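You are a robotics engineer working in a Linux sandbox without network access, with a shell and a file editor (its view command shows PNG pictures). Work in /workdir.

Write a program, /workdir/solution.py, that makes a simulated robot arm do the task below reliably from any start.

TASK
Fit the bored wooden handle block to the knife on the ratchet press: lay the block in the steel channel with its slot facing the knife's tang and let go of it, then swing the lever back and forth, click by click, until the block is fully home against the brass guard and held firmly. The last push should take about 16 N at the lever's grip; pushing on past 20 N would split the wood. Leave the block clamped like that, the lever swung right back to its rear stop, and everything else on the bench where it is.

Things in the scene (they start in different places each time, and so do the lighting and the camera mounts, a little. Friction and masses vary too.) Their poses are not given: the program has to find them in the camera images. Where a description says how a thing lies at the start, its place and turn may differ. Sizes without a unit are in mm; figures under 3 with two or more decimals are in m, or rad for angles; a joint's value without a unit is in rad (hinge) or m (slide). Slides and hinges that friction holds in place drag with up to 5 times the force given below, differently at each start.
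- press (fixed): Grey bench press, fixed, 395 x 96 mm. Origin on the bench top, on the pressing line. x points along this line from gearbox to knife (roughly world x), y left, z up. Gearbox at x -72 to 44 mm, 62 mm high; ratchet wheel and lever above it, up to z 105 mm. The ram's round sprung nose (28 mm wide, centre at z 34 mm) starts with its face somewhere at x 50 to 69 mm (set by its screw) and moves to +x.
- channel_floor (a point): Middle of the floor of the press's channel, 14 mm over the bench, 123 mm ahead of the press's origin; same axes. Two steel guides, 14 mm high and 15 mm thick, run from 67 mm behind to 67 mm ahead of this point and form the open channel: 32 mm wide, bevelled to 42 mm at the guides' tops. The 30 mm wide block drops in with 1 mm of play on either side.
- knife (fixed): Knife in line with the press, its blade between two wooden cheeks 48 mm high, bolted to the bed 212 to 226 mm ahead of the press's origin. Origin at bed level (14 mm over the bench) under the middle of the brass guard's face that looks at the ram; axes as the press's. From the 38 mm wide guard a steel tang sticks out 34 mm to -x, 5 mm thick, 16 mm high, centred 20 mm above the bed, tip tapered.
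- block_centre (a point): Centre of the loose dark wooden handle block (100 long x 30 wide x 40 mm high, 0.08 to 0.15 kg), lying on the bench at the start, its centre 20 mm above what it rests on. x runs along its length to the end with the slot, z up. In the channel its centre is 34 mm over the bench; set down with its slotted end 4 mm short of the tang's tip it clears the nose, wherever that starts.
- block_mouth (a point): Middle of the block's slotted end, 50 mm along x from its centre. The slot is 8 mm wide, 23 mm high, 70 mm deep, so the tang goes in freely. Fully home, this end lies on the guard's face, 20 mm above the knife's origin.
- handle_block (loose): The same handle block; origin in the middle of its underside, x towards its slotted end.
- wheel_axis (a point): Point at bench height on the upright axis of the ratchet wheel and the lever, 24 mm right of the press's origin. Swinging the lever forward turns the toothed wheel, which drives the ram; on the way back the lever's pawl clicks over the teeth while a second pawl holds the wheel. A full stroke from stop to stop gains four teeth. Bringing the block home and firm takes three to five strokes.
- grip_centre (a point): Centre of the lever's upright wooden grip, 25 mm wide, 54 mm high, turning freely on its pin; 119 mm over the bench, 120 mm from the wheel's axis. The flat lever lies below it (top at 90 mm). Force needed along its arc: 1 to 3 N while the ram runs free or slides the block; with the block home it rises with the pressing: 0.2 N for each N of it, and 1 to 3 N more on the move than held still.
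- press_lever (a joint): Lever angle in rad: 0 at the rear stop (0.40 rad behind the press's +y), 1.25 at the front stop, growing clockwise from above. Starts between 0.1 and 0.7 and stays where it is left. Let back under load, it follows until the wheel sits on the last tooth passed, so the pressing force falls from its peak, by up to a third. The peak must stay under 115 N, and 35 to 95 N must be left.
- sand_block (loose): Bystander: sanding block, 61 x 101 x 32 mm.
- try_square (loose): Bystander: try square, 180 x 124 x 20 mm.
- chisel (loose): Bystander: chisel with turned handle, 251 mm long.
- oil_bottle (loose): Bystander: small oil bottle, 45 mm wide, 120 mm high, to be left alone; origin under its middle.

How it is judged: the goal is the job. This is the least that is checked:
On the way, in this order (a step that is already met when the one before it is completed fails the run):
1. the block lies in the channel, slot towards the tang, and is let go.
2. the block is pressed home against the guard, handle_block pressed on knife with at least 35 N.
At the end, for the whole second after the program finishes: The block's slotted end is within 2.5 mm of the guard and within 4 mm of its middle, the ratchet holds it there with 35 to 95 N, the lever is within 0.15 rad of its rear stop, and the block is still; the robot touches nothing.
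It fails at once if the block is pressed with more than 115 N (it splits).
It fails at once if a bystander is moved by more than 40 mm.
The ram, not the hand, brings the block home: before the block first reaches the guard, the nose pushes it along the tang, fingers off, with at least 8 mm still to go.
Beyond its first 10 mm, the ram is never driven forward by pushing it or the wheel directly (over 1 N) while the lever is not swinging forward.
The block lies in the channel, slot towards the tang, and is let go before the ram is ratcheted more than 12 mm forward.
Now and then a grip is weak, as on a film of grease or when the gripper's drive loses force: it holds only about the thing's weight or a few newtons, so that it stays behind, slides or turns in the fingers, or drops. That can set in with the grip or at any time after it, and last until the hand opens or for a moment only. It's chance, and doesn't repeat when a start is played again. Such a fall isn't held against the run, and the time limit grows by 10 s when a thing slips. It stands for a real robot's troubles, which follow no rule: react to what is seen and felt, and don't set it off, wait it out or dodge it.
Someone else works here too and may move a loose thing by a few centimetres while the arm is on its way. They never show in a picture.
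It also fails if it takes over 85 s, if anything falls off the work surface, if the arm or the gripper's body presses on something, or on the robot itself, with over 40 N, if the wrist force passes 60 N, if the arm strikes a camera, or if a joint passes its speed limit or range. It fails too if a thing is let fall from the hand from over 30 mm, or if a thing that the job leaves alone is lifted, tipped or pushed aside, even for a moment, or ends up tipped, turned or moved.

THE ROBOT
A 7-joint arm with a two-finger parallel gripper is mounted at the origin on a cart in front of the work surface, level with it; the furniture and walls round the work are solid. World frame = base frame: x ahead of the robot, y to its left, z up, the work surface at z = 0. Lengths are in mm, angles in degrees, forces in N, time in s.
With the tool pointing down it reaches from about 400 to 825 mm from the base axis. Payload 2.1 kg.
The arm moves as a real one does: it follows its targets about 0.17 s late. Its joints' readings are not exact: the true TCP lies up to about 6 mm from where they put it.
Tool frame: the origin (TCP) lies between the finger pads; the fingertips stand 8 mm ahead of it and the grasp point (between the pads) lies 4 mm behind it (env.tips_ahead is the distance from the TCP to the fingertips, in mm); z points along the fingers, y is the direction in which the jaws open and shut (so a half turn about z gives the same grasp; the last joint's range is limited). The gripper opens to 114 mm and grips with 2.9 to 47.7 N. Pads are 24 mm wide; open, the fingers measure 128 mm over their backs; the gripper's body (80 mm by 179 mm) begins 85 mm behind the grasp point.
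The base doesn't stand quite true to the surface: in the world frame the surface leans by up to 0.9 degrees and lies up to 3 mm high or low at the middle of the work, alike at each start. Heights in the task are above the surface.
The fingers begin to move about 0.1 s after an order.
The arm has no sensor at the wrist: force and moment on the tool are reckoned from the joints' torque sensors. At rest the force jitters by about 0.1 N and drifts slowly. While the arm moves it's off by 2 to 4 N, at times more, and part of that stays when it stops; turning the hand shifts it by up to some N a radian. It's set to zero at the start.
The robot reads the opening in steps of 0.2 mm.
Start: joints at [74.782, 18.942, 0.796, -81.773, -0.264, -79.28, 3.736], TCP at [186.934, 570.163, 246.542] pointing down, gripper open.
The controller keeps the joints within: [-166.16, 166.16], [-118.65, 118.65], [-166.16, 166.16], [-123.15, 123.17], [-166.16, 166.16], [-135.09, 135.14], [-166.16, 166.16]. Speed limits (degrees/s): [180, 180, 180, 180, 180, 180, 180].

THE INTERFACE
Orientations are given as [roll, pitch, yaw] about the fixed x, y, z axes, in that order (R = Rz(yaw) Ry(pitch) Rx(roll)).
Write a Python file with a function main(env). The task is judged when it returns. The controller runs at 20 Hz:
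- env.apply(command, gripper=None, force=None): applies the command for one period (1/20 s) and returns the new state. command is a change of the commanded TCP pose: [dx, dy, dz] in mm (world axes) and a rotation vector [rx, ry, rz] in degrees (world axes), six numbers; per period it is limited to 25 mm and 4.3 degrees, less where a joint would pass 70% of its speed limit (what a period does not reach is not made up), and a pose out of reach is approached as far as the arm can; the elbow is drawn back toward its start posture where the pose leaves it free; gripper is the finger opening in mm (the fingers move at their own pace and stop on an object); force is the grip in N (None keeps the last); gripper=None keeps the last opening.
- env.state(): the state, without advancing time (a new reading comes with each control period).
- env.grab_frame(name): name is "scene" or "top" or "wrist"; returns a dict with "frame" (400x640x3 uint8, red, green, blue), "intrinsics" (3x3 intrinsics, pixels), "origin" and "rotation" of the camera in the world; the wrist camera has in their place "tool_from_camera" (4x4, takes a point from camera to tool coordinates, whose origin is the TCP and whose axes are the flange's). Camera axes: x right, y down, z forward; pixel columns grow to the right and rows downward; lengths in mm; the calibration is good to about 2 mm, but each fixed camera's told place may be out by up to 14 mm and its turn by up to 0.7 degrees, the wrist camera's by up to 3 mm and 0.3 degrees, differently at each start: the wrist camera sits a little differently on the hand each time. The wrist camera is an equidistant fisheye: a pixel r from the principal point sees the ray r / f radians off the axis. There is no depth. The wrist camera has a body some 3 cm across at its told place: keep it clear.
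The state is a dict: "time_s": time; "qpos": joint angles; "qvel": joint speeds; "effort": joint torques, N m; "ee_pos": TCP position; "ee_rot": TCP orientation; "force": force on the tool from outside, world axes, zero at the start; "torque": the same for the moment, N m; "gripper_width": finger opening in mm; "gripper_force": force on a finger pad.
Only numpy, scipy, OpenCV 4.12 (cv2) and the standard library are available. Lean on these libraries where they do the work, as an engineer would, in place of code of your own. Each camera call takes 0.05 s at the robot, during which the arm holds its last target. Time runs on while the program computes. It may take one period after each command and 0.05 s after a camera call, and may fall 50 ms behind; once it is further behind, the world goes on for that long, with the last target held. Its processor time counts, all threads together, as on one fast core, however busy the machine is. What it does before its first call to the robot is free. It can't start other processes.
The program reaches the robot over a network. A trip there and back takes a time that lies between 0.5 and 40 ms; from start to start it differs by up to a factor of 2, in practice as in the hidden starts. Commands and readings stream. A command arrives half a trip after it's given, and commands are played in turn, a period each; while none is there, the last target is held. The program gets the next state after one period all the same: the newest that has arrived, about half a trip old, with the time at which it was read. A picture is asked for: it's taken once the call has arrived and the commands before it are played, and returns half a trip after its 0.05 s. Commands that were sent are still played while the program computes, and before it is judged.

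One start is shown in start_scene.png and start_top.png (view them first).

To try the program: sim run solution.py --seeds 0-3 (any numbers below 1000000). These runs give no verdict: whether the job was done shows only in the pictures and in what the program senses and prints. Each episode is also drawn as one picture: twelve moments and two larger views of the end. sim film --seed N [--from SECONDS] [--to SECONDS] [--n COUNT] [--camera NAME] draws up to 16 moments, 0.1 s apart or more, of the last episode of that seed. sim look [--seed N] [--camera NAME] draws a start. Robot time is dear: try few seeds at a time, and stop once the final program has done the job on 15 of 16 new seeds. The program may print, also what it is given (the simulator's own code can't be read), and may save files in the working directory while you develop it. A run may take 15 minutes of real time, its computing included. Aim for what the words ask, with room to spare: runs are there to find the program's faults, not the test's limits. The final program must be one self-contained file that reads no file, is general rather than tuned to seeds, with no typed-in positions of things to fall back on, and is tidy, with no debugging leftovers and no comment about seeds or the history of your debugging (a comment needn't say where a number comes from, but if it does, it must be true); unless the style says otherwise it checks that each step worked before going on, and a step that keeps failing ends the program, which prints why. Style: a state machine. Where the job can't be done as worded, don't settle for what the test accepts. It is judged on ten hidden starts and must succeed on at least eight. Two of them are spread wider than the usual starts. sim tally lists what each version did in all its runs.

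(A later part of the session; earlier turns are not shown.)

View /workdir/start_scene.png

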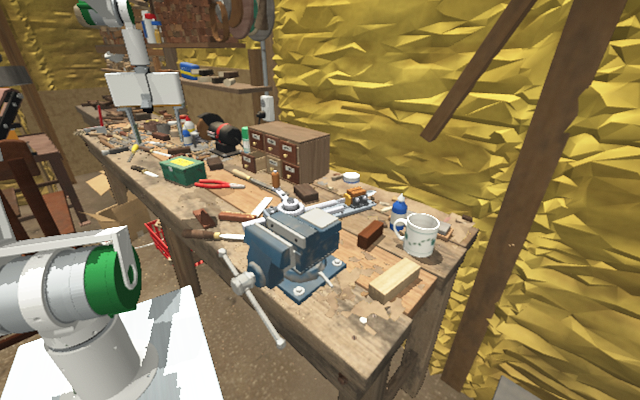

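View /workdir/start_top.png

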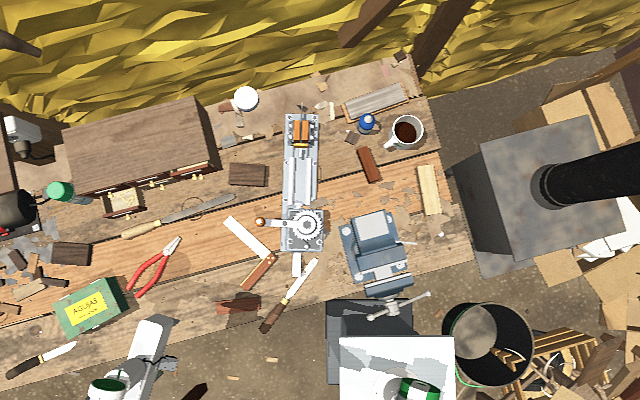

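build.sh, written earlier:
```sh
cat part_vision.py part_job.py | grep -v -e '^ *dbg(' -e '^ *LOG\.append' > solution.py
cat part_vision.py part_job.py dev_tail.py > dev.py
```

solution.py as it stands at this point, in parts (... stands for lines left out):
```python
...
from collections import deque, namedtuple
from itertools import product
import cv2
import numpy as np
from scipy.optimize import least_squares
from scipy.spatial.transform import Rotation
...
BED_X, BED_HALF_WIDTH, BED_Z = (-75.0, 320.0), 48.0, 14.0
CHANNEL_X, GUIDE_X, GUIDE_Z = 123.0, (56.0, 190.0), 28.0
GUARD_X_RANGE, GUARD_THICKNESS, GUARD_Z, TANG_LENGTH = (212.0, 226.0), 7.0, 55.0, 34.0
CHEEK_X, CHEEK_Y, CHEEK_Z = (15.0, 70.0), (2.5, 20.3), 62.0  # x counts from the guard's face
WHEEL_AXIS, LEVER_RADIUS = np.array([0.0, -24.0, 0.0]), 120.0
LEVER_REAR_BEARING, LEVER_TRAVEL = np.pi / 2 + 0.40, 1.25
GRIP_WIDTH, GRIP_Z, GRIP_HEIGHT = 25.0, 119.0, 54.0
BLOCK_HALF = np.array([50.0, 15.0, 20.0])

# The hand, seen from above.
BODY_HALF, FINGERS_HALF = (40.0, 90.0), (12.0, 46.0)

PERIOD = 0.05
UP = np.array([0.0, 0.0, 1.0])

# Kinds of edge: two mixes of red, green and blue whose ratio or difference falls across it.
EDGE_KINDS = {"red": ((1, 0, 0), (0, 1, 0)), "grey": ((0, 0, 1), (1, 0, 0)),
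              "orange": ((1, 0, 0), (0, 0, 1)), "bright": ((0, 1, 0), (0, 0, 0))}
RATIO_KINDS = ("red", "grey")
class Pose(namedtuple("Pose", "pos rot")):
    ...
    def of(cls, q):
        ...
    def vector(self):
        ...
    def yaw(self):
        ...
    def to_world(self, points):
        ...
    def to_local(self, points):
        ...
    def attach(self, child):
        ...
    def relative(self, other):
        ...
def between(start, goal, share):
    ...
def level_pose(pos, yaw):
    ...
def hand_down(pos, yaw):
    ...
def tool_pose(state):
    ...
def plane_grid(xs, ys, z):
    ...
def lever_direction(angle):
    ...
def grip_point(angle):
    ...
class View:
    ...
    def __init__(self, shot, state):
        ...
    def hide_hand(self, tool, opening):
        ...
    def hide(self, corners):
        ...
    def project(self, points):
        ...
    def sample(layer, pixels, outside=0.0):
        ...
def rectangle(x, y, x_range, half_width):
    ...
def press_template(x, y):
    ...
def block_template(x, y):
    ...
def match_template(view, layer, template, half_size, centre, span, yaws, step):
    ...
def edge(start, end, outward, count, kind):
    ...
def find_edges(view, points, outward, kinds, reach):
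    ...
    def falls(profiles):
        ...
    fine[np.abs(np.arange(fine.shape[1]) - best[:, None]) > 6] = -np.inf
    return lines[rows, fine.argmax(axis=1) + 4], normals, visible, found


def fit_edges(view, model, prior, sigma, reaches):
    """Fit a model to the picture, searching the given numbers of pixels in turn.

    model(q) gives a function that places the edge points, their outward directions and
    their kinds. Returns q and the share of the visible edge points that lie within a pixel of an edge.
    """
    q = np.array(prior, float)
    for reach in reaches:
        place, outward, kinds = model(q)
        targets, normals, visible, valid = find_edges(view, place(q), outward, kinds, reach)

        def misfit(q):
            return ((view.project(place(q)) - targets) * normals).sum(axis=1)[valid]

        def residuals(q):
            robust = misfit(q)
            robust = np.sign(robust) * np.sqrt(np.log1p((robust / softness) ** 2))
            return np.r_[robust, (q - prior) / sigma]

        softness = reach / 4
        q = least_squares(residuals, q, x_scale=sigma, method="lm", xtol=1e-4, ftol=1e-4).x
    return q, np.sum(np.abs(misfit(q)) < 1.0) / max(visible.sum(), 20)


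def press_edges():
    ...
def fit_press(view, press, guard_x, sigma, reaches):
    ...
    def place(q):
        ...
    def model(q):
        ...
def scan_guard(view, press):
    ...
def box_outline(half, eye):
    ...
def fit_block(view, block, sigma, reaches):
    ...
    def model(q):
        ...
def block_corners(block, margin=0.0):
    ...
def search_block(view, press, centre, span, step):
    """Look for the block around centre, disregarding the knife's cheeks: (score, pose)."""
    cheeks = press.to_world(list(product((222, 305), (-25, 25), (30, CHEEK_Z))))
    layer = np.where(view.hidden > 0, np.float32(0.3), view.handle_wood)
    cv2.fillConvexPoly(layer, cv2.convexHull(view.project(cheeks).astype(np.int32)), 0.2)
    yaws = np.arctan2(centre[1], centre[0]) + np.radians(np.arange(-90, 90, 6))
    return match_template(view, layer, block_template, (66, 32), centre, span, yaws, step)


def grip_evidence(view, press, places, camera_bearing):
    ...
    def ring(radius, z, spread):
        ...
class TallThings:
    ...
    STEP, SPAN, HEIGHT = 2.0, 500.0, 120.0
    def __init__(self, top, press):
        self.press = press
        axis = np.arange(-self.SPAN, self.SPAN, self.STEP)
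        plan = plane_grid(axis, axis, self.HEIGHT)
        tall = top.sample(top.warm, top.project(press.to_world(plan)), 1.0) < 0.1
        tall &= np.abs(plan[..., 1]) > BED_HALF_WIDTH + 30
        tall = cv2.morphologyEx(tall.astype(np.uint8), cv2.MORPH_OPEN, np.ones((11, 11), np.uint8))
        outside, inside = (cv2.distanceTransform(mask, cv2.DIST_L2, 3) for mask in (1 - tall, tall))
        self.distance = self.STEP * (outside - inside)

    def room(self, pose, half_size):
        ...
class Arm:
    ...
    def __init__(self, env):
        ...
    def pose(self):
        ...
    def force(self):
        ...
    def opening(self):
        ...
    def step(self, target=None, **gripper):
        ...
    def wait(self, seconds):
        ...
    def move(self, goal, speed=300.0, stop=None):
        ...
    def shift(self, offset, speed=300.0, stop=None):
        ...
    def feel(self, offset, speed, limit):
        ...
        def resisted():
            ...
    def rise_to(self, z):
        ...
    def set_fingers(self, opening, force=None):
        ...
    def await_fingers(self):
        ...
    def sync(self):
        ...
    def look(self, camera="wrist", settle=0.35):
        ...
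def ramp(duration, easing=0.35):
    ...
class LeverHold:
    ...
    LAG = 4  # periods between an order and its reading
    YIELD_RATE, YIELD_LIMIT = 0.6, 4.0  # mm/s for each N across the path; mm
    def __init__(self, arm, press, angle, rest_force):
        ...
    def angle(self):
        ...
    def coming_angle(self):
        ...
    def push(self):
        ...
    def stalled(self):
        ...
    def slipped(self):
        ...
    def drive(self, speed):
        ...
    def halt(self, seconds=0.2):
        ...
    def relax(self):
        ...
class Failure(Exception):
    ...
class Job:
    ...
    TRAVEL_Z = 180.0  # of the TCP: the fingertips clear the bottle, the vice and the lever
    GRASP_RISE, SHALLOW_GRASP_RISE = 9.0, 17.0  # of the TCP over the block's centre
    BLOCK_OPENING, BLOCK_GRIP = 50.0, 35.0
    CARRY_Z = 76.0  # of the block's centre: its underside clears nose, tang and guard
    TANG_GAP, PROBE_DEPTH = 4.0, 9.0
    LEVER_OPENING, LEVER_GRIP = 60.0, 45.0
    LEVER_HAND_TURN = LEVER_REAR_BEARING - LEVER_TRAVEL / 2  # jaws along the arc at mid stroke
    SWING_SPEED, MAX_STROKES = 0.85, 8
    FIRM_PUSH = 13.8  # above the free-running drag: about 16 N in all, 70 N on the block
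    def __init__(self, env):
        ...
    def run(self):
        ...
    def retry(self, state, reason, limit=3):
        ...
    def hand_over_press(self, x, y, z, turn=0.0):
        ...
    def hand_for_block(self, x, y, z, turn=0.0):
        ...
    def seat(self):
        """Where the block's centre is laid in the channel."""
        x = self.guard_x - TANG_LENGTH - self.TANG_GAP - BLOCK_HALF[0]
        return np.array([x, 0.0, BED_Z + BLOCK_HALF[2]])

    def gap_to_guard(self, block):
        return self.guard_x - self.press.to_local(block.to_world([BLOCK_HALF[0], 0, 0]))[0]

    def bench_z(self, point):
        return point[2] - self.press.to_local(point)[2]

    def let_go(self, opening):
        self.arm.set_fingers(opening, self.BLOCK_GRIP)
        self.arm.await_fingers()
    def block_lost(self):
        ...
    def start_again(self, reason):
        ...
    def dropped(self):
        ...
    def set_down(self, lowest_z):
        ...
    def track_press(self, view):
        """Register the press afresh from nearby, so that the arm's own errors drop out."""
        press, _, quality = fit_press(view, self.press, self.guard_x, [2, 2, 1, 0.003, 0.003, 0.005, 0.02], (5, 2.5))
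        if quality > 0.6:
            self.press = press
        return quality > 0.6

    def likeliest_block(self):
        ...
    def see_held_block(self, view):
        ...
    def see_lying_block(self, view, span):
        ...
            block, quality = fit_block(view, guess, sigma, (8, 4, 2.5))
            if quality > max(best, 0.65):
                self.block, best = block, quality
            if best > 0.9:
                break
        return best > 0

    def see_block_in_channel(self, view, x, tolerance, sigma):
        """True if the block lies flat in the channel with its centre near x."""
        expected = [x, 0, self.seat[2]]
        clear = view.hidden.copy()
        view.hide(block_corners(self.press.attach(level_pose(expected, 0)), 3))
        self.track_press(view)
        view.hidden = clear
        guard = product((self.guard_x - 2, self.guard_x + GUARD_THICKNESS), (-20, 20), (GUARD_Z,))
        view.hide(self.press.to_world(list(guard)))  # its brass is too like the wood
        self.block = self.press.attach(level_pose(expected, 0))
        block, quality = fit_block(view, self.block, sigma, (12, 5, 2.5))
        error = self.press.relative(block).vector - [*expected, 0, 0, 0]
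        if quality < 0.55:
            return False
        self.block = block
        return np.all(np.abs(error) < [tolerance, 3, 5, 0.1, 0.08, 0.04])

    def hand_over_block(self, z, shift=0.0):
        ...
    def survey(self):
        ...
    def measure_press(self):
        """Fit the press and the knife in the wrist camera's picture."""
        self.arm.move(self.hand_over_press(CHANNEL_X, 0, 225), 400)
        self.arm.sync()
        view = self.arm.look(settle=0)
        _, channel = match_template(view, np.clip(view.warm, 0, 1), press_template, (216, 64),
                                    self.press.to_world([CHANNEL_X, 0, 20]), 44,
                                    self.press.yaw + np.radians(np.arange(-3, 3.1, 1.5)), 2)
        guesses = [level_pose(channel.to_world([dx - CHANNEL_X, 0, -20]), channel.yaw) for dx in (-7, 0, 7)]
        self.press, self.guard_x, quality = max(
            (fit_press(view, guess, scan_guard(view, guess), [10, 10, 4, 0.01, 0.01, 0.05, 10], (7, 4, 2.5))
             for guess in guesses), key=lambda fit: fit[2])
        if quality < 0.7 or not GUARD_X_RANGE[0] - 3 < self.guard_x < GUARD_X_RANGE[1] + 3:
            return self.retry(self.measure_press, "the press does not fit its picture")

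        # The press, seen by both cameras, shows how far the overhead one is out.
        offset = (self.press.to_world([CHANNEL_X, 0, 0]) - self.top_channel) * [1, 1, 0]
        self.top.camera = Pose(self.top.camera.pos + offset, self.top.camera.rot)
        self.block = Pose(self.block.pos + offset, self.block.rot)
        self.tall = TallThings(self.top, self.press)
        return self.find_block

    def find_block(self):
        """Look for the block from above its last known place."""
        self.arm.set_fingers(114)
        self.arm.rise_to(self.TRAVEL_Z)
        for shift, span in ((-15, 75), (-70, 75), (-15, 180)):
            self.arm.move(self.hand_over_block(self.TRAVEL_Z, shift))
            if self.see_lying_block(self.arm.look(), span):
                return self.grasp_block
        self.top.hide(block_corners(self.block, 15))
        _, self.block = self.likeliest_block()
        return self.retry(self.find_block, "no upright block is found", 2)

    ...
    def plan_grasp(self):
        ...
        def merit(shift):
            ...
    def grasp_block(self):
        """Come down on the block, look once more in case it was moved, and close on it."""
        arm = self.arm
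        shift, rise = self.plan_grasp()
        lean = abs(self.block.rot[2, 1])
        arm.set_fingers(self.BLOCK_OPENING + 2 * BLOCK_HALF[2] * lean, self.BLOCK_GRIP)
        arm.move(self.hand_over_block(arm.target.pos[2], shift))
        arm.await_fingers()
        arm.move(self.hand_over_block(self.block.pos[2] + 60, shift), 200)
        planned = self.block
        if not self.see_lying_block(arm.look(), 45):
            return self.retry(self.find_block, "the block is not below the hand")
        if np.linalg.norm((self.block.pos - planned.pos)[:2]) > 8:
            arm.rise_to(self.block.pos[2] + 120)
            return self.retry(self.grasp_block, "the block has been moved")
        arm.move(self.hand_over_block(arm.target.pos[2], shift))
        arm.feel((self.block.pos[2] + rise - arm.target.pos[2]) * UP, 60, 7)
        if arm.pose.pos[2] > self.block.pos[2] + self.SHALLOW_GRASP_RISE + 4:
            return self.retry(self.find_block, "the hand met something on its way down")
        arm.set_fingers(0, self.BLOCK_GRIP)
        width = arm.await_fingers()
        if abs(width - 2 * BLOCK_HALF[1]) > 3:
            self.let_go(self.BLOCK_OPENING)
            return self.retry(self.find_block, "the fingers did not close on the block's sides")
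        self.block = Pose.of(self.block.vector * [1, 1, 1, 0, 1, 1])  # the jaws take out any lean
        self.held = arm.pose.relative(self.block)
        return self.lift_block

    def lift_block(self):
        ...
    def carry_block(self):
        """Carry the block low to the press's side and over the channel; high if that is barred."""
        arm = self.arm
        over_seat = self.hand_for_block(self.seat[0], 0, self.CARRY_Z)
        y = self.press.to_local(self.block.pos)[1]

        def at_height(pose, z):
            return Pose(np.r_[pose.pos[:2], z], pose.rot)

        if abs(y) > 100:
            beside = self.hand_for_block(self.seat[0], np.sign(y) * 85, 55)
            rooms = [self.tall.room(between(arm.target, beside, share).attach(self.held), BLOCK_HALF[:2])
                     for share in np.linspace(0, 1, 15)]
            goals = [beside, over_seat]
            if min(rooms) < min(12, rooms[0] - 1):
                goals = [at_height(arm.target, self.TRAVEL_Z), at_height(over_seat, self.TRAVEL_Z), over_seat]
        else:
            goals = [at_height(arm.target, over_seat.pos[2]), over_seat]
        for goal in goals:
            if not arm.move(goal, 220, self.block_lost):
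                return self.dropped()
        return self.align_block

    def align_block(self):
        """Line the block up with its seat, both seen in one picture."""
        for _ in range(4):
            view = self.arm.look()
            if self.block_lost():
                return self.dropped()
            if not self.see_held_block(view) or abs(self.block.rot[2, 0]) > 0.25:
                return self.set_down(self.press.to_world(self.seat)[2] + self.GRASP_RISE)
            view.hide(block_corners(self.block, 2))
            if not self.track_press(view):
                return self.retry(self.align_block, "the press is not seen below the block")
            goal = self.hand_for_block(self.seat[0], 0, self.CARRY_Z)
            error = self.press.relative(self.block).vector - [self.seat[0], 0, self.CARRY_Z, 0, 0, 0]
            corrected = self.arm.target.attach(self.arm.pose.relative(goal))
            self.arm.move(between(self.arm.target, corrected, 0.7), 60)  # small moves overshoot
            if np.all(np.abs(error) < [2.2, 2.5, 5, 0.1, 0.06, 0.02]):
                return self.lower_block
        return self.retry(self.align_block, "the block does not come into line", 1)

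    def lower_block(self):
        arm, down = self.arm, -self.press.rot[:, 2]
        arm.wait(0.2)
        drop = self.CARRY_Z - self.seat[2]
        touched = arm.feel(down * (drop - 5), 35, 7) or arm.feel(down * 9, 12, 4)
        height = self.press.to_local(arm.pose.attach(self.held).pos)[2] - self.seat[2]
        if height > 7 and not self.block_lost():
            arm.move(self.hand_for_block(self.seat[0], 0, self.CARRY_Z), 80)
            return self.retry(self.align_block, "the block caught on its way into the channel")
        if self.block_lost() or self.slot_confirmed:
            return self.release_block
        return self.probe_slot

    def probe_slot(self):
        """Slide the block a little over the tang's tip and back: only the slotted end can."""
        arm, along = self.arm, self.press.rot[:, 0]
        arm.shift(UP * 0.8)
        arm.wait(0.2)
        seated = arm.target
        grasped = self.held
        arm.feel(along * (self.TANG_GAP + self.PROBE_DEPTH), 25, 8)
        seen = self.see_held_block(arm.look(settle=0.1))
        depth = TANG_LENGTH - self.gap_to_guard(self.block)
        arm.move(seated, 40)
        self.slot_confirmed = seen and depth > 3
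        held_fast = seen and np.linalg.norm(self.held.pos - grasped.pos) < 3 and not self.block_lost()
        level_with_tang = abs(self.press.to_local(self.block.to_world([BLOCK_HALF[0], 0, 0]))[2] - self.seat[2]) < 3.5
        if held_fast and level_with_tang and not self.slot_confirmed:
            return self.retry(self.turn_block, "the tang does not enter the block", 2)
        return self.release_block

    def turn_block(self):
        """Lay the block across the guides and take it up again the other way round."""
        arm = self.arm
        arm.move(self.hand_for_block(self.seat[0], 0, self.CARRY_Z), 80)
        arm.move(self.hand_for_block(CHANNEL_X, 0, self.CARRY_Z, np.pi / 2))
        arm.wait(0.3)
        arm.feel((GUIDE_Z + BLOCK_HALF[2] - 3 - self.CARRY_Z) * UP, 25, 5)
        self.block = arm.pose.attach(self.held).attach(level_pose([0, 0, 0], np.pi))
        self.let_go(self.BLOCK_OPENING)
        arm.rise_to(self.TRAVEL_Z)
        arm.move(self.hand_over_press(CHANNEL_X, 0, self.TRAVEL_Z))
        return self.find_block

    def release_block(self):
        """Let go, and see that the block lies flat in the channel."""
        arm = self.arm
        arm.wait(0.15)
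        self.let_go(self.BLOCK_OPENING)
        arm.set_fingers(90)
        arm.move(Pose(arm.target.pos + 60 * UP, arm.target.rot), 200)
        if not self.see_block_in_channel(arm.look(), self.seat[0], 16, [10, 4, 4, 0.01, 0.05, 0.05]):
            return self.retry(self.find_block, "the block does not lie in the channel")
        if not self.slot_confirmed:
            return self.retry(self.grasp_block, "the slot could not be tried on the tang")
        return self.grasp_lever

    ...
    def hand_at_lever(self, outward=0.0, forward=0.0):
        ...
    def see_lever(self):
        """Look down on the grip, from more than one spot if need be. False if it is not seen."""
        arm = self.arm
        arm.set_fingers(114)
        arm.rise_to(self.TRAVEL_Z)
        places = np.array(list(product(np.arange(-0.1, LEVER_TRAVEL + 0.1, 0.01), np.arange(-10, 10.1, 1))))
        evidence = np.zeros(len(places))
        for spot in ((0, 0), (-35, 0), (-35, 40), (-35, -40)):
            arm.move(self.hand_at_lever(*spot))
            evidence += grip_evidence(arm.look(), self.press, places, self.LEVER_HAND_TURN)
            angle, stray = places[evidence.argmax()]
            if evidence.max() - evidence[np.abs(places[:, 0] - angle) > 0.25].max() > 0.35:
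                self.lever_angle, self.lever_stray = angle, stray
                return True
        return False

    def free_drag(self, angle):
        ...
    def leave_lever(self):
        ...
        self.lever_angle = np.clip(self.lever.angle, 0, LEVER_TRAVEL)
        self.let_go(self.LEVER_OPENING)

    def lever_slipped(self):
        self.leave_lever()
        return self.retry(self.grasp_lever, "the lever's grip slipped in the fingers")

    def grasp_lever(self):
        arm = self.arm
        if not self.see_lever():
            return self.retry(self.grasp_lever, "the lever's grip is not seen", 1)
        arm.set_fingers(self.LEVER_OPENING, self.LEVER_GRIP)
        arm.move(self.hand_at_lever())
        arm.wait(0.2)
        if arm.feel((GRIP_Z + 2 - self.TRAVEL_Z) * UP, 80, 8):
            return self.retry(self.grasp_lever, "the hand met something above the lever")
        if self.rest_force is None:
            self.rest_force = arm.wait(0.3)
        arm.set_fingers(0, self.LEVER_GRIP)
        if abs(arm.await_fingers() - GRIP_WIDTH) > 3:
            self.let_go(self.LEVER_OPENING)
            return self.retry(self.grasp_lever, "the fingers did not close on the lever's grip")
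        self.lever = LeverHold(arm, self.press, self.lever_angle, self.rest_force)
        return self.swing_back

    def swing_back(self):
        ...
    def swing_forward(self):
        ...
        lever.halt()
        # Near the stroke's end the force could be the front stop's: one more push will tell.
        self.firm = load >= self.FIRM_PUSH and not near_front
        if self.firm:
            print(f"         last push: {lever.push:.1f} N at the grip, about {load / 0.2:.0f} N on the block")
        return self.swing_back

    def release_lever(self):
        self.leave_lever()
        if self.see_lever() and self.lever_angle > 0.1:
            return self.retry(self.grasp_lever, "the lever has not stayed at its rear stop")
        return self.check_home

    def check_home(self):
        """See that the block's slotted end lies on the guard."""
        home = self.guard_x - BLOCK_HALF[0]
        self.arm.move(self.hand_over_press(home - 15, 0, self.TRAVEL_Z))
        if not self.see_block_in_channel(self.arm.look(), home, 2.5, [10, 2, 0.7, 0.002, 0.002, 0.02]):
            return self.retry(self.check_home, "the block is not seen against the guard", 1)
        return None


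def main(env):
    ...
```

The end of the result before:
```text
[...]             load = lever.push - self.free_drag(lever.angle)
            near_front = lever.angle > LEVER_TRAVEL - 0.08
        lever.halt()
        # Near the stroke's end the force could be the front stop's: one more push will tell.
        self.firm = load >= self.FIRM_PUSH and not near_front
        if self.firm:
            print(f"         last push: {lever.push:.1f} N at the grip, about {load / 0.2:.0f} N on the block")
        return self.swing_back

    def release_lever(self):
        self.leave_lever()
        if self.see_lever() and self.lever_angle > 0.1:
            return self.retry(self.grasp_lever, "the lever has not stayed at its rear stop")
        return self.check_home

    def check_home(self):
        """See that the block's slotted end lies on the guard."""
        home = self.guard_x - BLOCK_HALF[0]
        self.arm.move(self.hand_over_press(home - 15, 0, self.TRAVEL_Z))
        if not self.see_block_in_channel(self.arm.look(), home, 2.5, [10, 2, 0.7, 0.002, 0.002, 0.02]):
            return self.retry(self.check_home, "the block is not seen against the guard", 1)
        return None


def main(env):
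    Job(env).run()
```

```bash
cd /workdir; python3 - <<'E'
s=open('part_job.py').read()
def rep(a,b):
    global s
    assert s.count(a)==1,(s.count(a),a)
    s=s.replace(a,b)
rep('''        touched = arm.feel(down * (drop - 5), 35, 7) or arm.feel(down * 9, 12, 4)
''','''        if not arm.feel(down * (drop - 5), 35, 7):
            arm.feel(down * 9, 12, 4)
''')
rep("dbg('lower', touched, height)","dbg('lower', height)")
rep('''    def lower_block(self):
''','''    def lower_block(self):
        """Lower the block until it touches, and check that this is on the channel's floor."""
''')
rep('''        if self.block_lost() or self.slot_confirmed:
            return self.release_block
        return self.probe_slot
''','''        return self.release_block if self.block_lost() else self.probe_slot
''')
rep('''        self.arm.set_fingers(114)
        self.arm.rise_to(self.TRAVEL_Z)
''','''        self.arm.rise_to(self.TRAVEL_Z)
        self.arm.set_fingers(FULL_OPENING)
''')
rep('arm.set_fingers(114)','arm.set_fingers(FULL_OPENING)')
rep('arm.rise_to(self.block.pos[2] + 120)','arm.rise_to(self.TRAVEL_Z)')
rep('''        self.held = arm.pose.relative(self.block)
        return self.lift_block''','''        self.held = arm.pose.relative(self.block)
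        return self.probe_slot if self.in_channel(self.block) else self.lift_block''')
rep('''    def bench_z(''','''    def in_channel(self, block):
        _, y, z, *turns = self.press.relative(block).vector
        return abs(y) < 4 and abs(z - self.seat[2]) < 6 and np.all(np.abs(turns) < [0.1, 0.08, 0.05])

    def bench_z(''')
rep('''    def see_block_in_channel(self, view, x, tolerance, sigma):
        """True if the block lies flat in the channel with its centre near x."""''','''    def see_block_in_channel(self, view, x, sigma):
        """Look for the block's centre near x. True if the block lies flat in the channel."""''')
rep('''        return np.all(np.abs(error) < [tolerance, 3, 5, 0.1, 0.08, 0.04])''','''        return self.in_channel(block)''')
rep('''        error = self.press.relative(block).vector - [*expected, 0, 0, 0]
        dbg('seat', quality, error[:3], np.degrees(error[3:]))''','''        dbg('seat', quality, self.press.relative(block), expected)''')
rep('self.seat[0], 16, [10','self.seat[0], [10')
rep('''        if not self.see_block_in_channel(arm.look(), self.seat[0], [10, 4, 4, 0.01, 0.05, 0.05]):''','''        if not self.see_block_in_channel(arm.look(), self.seat[0], [10, 4, 4, 0.01, 0.05, 0.05]):''')
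rep('''        if not self.see_block_in_channel(self.arm.look(), home, 2.5, [10, 2, 0.7, 0.002, 0.002, 0.02]):
            return self.retry(self.check_home, "the block is not seen against the guard", 1)
''','''        seen = self.see_block_in_channel(self.arm.look(), home, [10, 2, 0.7, 0.002, 0.002, 0.02])
        gap = self.gap_to_guard(self.block)
        if not seen or gap > 2.5:
            return self.retry(self.check_home, "the block is not seen against the guard", 1)
        print(f"         gap to the guard: {gap:.1f} mm")
''')
rep('''        seated = arm.target
        grasped = self.held
        arm.feel(along * (self.TANG_GAP + self.PROBE_DEPTH), 25, 8)
''','''        seated, grasped = arm.target, self.held
        to_go = self.gap_to_guard(arm.pose.attach(self.held)) - TANG_LENGTH + self.PROBE_DEPTH
        arm.feel(along * max(to_go, 1), 25, 8)
''')
a=s.index('        y = self.press.to_local(self.block.pos)[1]\n\n        def at_height'); b=s.index('        for goal in goals:')
s=s[:a]+'''        y, lane = self.press.to_local(self.block.pos)[1], 85.0
        beside = self.hand_for_block(self.seat[0], np.clip(y, -lane, lane), 55 if abs(y) > lane else self.CARRY_Z)
        goals = [beside, over_seat]
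        rooms = [self.tall.room(between(arm.target, beside, share).attach(self.held), BLOCK_HALF[:2])
                 for share in np.linspace(0, 1, 15)]
        dbg('path', rooms[0], min(rooms))
        if min(rooms) < min(12, rooms[0] - 1):
            goals = [Pose(np.r_[pose.pos[:2], self.TRAVEL_Z], pose.rot) for pose in (arm.target, over_seat)]
            goals.append(over_seat)
'''+s[b:]
rep('''            if not self.track_press(view):
                return self.retry(self.align_block, "the press is not seen below the block")
''','''            self.track_press(view)
''')
rep('''            self.press = press
        return quality > 0.6
''','''            self.press = press
''')
rep('''        self.arm.move(self.hand_over_press(CHANNEL_X, 0, 225), 400)''','''        aside = 25 * sum(self.setbacks.values())  # another try is made from another spot
        self.arm.move(self.hand_over_press(CHANNEL_X, aside, 225), 400)''')
rep('''    def grasp_lever(self):
''','''    def grasp_lever(self):
        """Find the lever's grip and close the fingers on it."""
''')
rep('''    def release_lever(self):
''','''    def release_lever(self):
        """Let go of the lever, and take it up again if it is seen to have come forward."""
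''')
open('part_job.py','w').write(s)
s=open('part_vision.py').read()
rep('''# The hand, seen from above.
BODY_HALF, FINGERS_HALF = (40.0, 90.0), (12.0, 46.0)
''','''# The hand: its widest opening, and half sizes as seen from above.
FULL_OPENING, BODY_HALF, FINGERS_HALF = 114.0, (40.0, 90.0), (12.0, 46.0)
''')
rep('''disregarding the knife's cheeks: (score, pose)."""''','''disregarding the knife's cheeks: (score, pose).

    The slot hardly shows in shadow. The pose's x points away from the robot; whether the
    slot is at that end is left to be tried on the tang.
    """''')
rep('''    model(q) gives a function that places the edge points, their outward directions and
    their kinds. Returns q and the share of the visible edge points that lie within a pixel of an edge.''','''    model(q) gives a function that places the edge points, their outward directions and
    their kinds. Returns q and the share of the visible points within a pixel of an edge.''')
open('part_vision.py','w').write(s)
E
sh build.sh; python3 -m pyflakes solution.py; awk 'length>120{print FILENAME": "FNR}' solution.py
(cat dev.py inj_drop.py; echo "YDROP=-8") > dev_d.py; sim run dev_d.py --seeds 14 | sed -n '1,2p;/INJECT/,$p'
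sim run solution.py --seeds 200-207 > r1.txt; grep -v -E ' s  [a-z_]+$|printed|drawn' r1.txt
```

```text
seed 14: ran (59.76 s, 1.23 s of it while the program computed)
  peaks (forces smoothed over 0.04 s; joint_speed as a share of its limit): {'wrist_N': 16.29, 'joint_speed': 0.19}
    INJECT -6.19266791015648
               . held 0 0.444 [   3.69    1.18    9.41 -179.94   -1.1    -0.05]
               . held -0.3 0.372 [   1.72    1.91    9.45 -179.97   15.63    0.18]
               . held 0.3 0.476 [  3.08   0.59   8.79 179.96 -16.6   -0.25]
             setback: the block shifted in the fingers
     31.3 s  find_block
               . lying 0.238 0.641 [128.85 -11.29  24.19  -3.3   -4.21  -0.12]
               . lying 0.238 0.705 [130.26  -9.71  33.73  -0.76  -1.69   0.01]
               . lying 0.238 0.487 [131.    -8.12  46.36   1.17  -1.29  -0.04]
               . lying 0.238 0.821 [130.63  -5.75  34.75 -20.24  -0.34  -0.33]
               . lying 0.238 0.987 [130.73  -4.    36.05  19.11  -0.95  -0.13]
     33.0 s  grasp_block
               . room 0.0 False 86.704 140.359
               . lying 0.286 0.538 [128.86 -10.38  19.29   0.31  -0.78  -0.18]
               . lying 0.286 0.41 [131.13  -4.15  38.19   2.51  -1.32   5.7 ]
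               . lying 0.286 0.449 [132.25  -7.68  47.4    1.37   0.04  -0.15]
               . lying 0.286 0.744 [130.81  -6.16  35.12 -19.73  -0.26  -0.16]
               . lying 0.286 0.974 [131.08  -3.71  37.85  19.34  -0.42  -0.05]
               . width 34.68
             setback: the fingers did not close on the block's sides
     38.0 s  find_block
               . lying 0.25 0.705 [129.01 -10.01  24.85   0.2   -4.07  -0.05]
               . lying 0.25 0.474 [130.46  -4.68  36.     2.39  -2.36   6.24]
               . lying 0.25 0.385 [133.81  -7.37  44.51   4.03  -1.68   0.03]
               . lying 0.25 0.846 [130.65  -5.99  32.93 -18.51   0.28  -0.15]
               . lying 0.25 1.0 [130.59  -4.05  36.46  18.29  -0.7   -0.15]
     39.8 s  grasp_block
               . room 0.0 False 86.722 140.351
               . lying 0.283 0.551 [129.8   -9.32  31.01   0.39  -0.58  -0.1 ]
               . lying 0.283 0.41 [131.04  -4.11  38.08   3.56  -0.38   5.26]
               . lying 0.283 0.449 [132.35  -7.54  48.26   1.41   0.96  -0.25]
               . lying 0.283 0.731 [130.32  -6.25  33.53 -19.75  -0.18  -0.19]
               . lying 0.283 1.0 [130.91  -3.83  37.84  18.82  -0.01  -0.12]
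               . width 34.272
             setback: the fingers did not close on the block's sides
     44.8 s  find_block
               . lying 0.241 0.474 [128.81  -4.93  32.12   2.    -5.29   7.12]
               . lying 0.241 0.474 [130.25  -5.2   35.82   2.47  -2.32   7.2 ]
               . lying 0.241 0.346 [133.88  -6.12  45.01   0.92  -2.32   6.78]
               . lying 0.241 0.859 [130.51  -6.15  35.37 -17.33   0.66  -0.58]
               . lying 0.241 0.962 [130.43  -4.26  36.77  17.36  -0.17  -0.38]
     46.6 s  grasp_block
               . room 0.0 False 86.571 140.267
               . lying 0.282 0.526 [128.67 -10.    22.03   0.62  -1.4   -0.2 ]
               . lying 0.282 0.397 [130.99  -4.    38.76   4.19  -0.96   5.02]
               . lying 0.282 0.436 [132.1   -7.77  48.08   1.01   0.27  -0.29]
               . lying 0.282 0.731 [130.23  -6.41  34.57 -18.69  -0.35  -0.23]
               . lying 0.282 0.987 [130.87  -3.98  38.17  18.02  -0.36  -0.16]
               . width 34.068
             setback: the fingers did not close on the block's sides
     51.6 s  find_block
               . lying 0.236 0.436 [128.11  -5.15  31.17   2.03  -5.82   6.66]
               . lying 0.236 0.513 [129.75  -4.73  35.62   2.46  -1.5    5.95]
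               . lying 0.236 0.308 [133.94  -5.11  46.55   1.67  -2.47   5.75]
               . lying 0.236 0.846 [130.25  -6.36  34.92 -16.86   0.45  -0.31]
               . lying 0.236 0.987 [130.06  -4.39  36.26  16.75  -0.7   -0.03]
     53.4 s  grasp_block
               . room 0.0 False 86.639 140.234
               . lying 0.277 0.513 [128.52  -9.89  22.05   0.83  -0.36  -0.17]
               . lying 0.277 0.41 [130.68  -4.23  37.95   4.62   0.42   4.61]
               . lying 0.277 0.436 [131.76  -7.45  49.46   1.39   0.32  -0.28]
               . lying 0.277 0.756 [129.89  -6.7   34.56 -17.85  -0.23  -0.05]
               . lying 0.277 1.0 [130.42  -4.14  37.81  17.23  -0.1    0.02]
               . width 34.068
    Giving up: the fingers did not close on the block's sides.
seed 14 drawn, picture: /workdir/pics/film_25_14.png
1 run
seed 200: ran (50.53 s, 0.35 s of it while the program computed)
  peaks (forces smoothed over 0.04 s; joint_speed as a share of its limit): {'wrist_N': 17.98, 'joint_speed': 0.27}
             last push: 18.9 N at the grip, about 69 N on the block
             gap to the guard: -0.2 mm
    Done: the block is clamped home and the lever is at its rear stop.
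seed 201: ran (50.53 s, 0.37 s of it while the program computed)
  peaks (forces smoothed over 0.04 s; joint_speed as a share of its limit): {'wrist_N': 18.12, 'joint_speed': 0.33}
             last push: 18.6 N at the grip, about 70 N on the block
             gap to the guard: -0.3 mm
    Done: the block is clamped home and the lever is at its rear stop.
seed 202: ran (50.66 s, 0.34 s of it while the program computed)
  peaks (forces smoothed over 0.04 s; joint_speed as a share of its limit): {'wrist_N': 18.48, 'joint_speed': 0.43}
             last push: 19.2 N at the grip, about 71 N on the block
             gap to the guard: -0.2 mm
    Done: the block is clamped home and the lever is at its rear stop.
seed 203: ran (52.64 s, 0.32 s of it while the program computed)
  peaks (forces smoothed over 0.04 s; joint_speed as a share of its limit): {'wrist_N': 17.6, 'joint_speed': 0.28}; upsets: ['handle_block was moved 23 mm at 3.8 s']
             last push: 16.9 N at the grip, about 70 N on the block
             gap to the guard: -0.5 mm
    Done: the block is clamped home and the lever is at its rear stop.
seed 204: ran (50.14 s, 0.26 s of it while the program computed)
  peaks (forces smoothed over 0.04 s; joint_speed as a share of its limit): {'wrist_N': 16.66, 'joint_speed': 0.27}
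             last push: 16.7 N at the grip, about 69 N on the block
             gap to the guard: -0.3 mm
    Done: the block is clamped home and the lever is at its rear stop.
seed 205: ran (46.09 s, 0.32 s of it while the program computed)
  peaks (forces smoothed over 0.04 s; joint_speed as a share of its limit): {'wrist_N': 16.03, 'joint_speed': 0.27}; upsets: ['handle_block was moved 21 mm at 3.6 s']
             last push: 15.3 N at the grip, about 70 N on the block
             gap to the guard: -0.7 mm
    Done: the block is clamped home and the lever is at its rear stop.
seed 206: ran (52.64 s, 0.62 s of it while the program computed)
  peaks (forces smoothed over 0.04 s; joint_speed as a share of its limit): {'wrist_N': 20.36, 'joint_speed': 0.37}; upsets: ['handle_block was moved 22 mm at 3.7 s']
             last push: 17.8 N at the grip, about 71 N on the block
             gap to the guard: -0.6 mm
    Done: the block is clamped home and the lever is at its rear stop.
seed 207: ran (50.86 s, 0.29 s of it while the program computed)
  peaks (forces smoothed over 0.04 s; joint_speed as a share of its limit): {'wrist_N': 17.47, 'joint_speed': 0.36}; upsets: ['handle_block was moved 16 mm at 1.9 s']
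             last push: 17.2 N at the grip, about 69 N on the block
             gap to the guard: -0.5 mm
    Done: the block is clamped home and the lever is at its rear stop.
8 run
```

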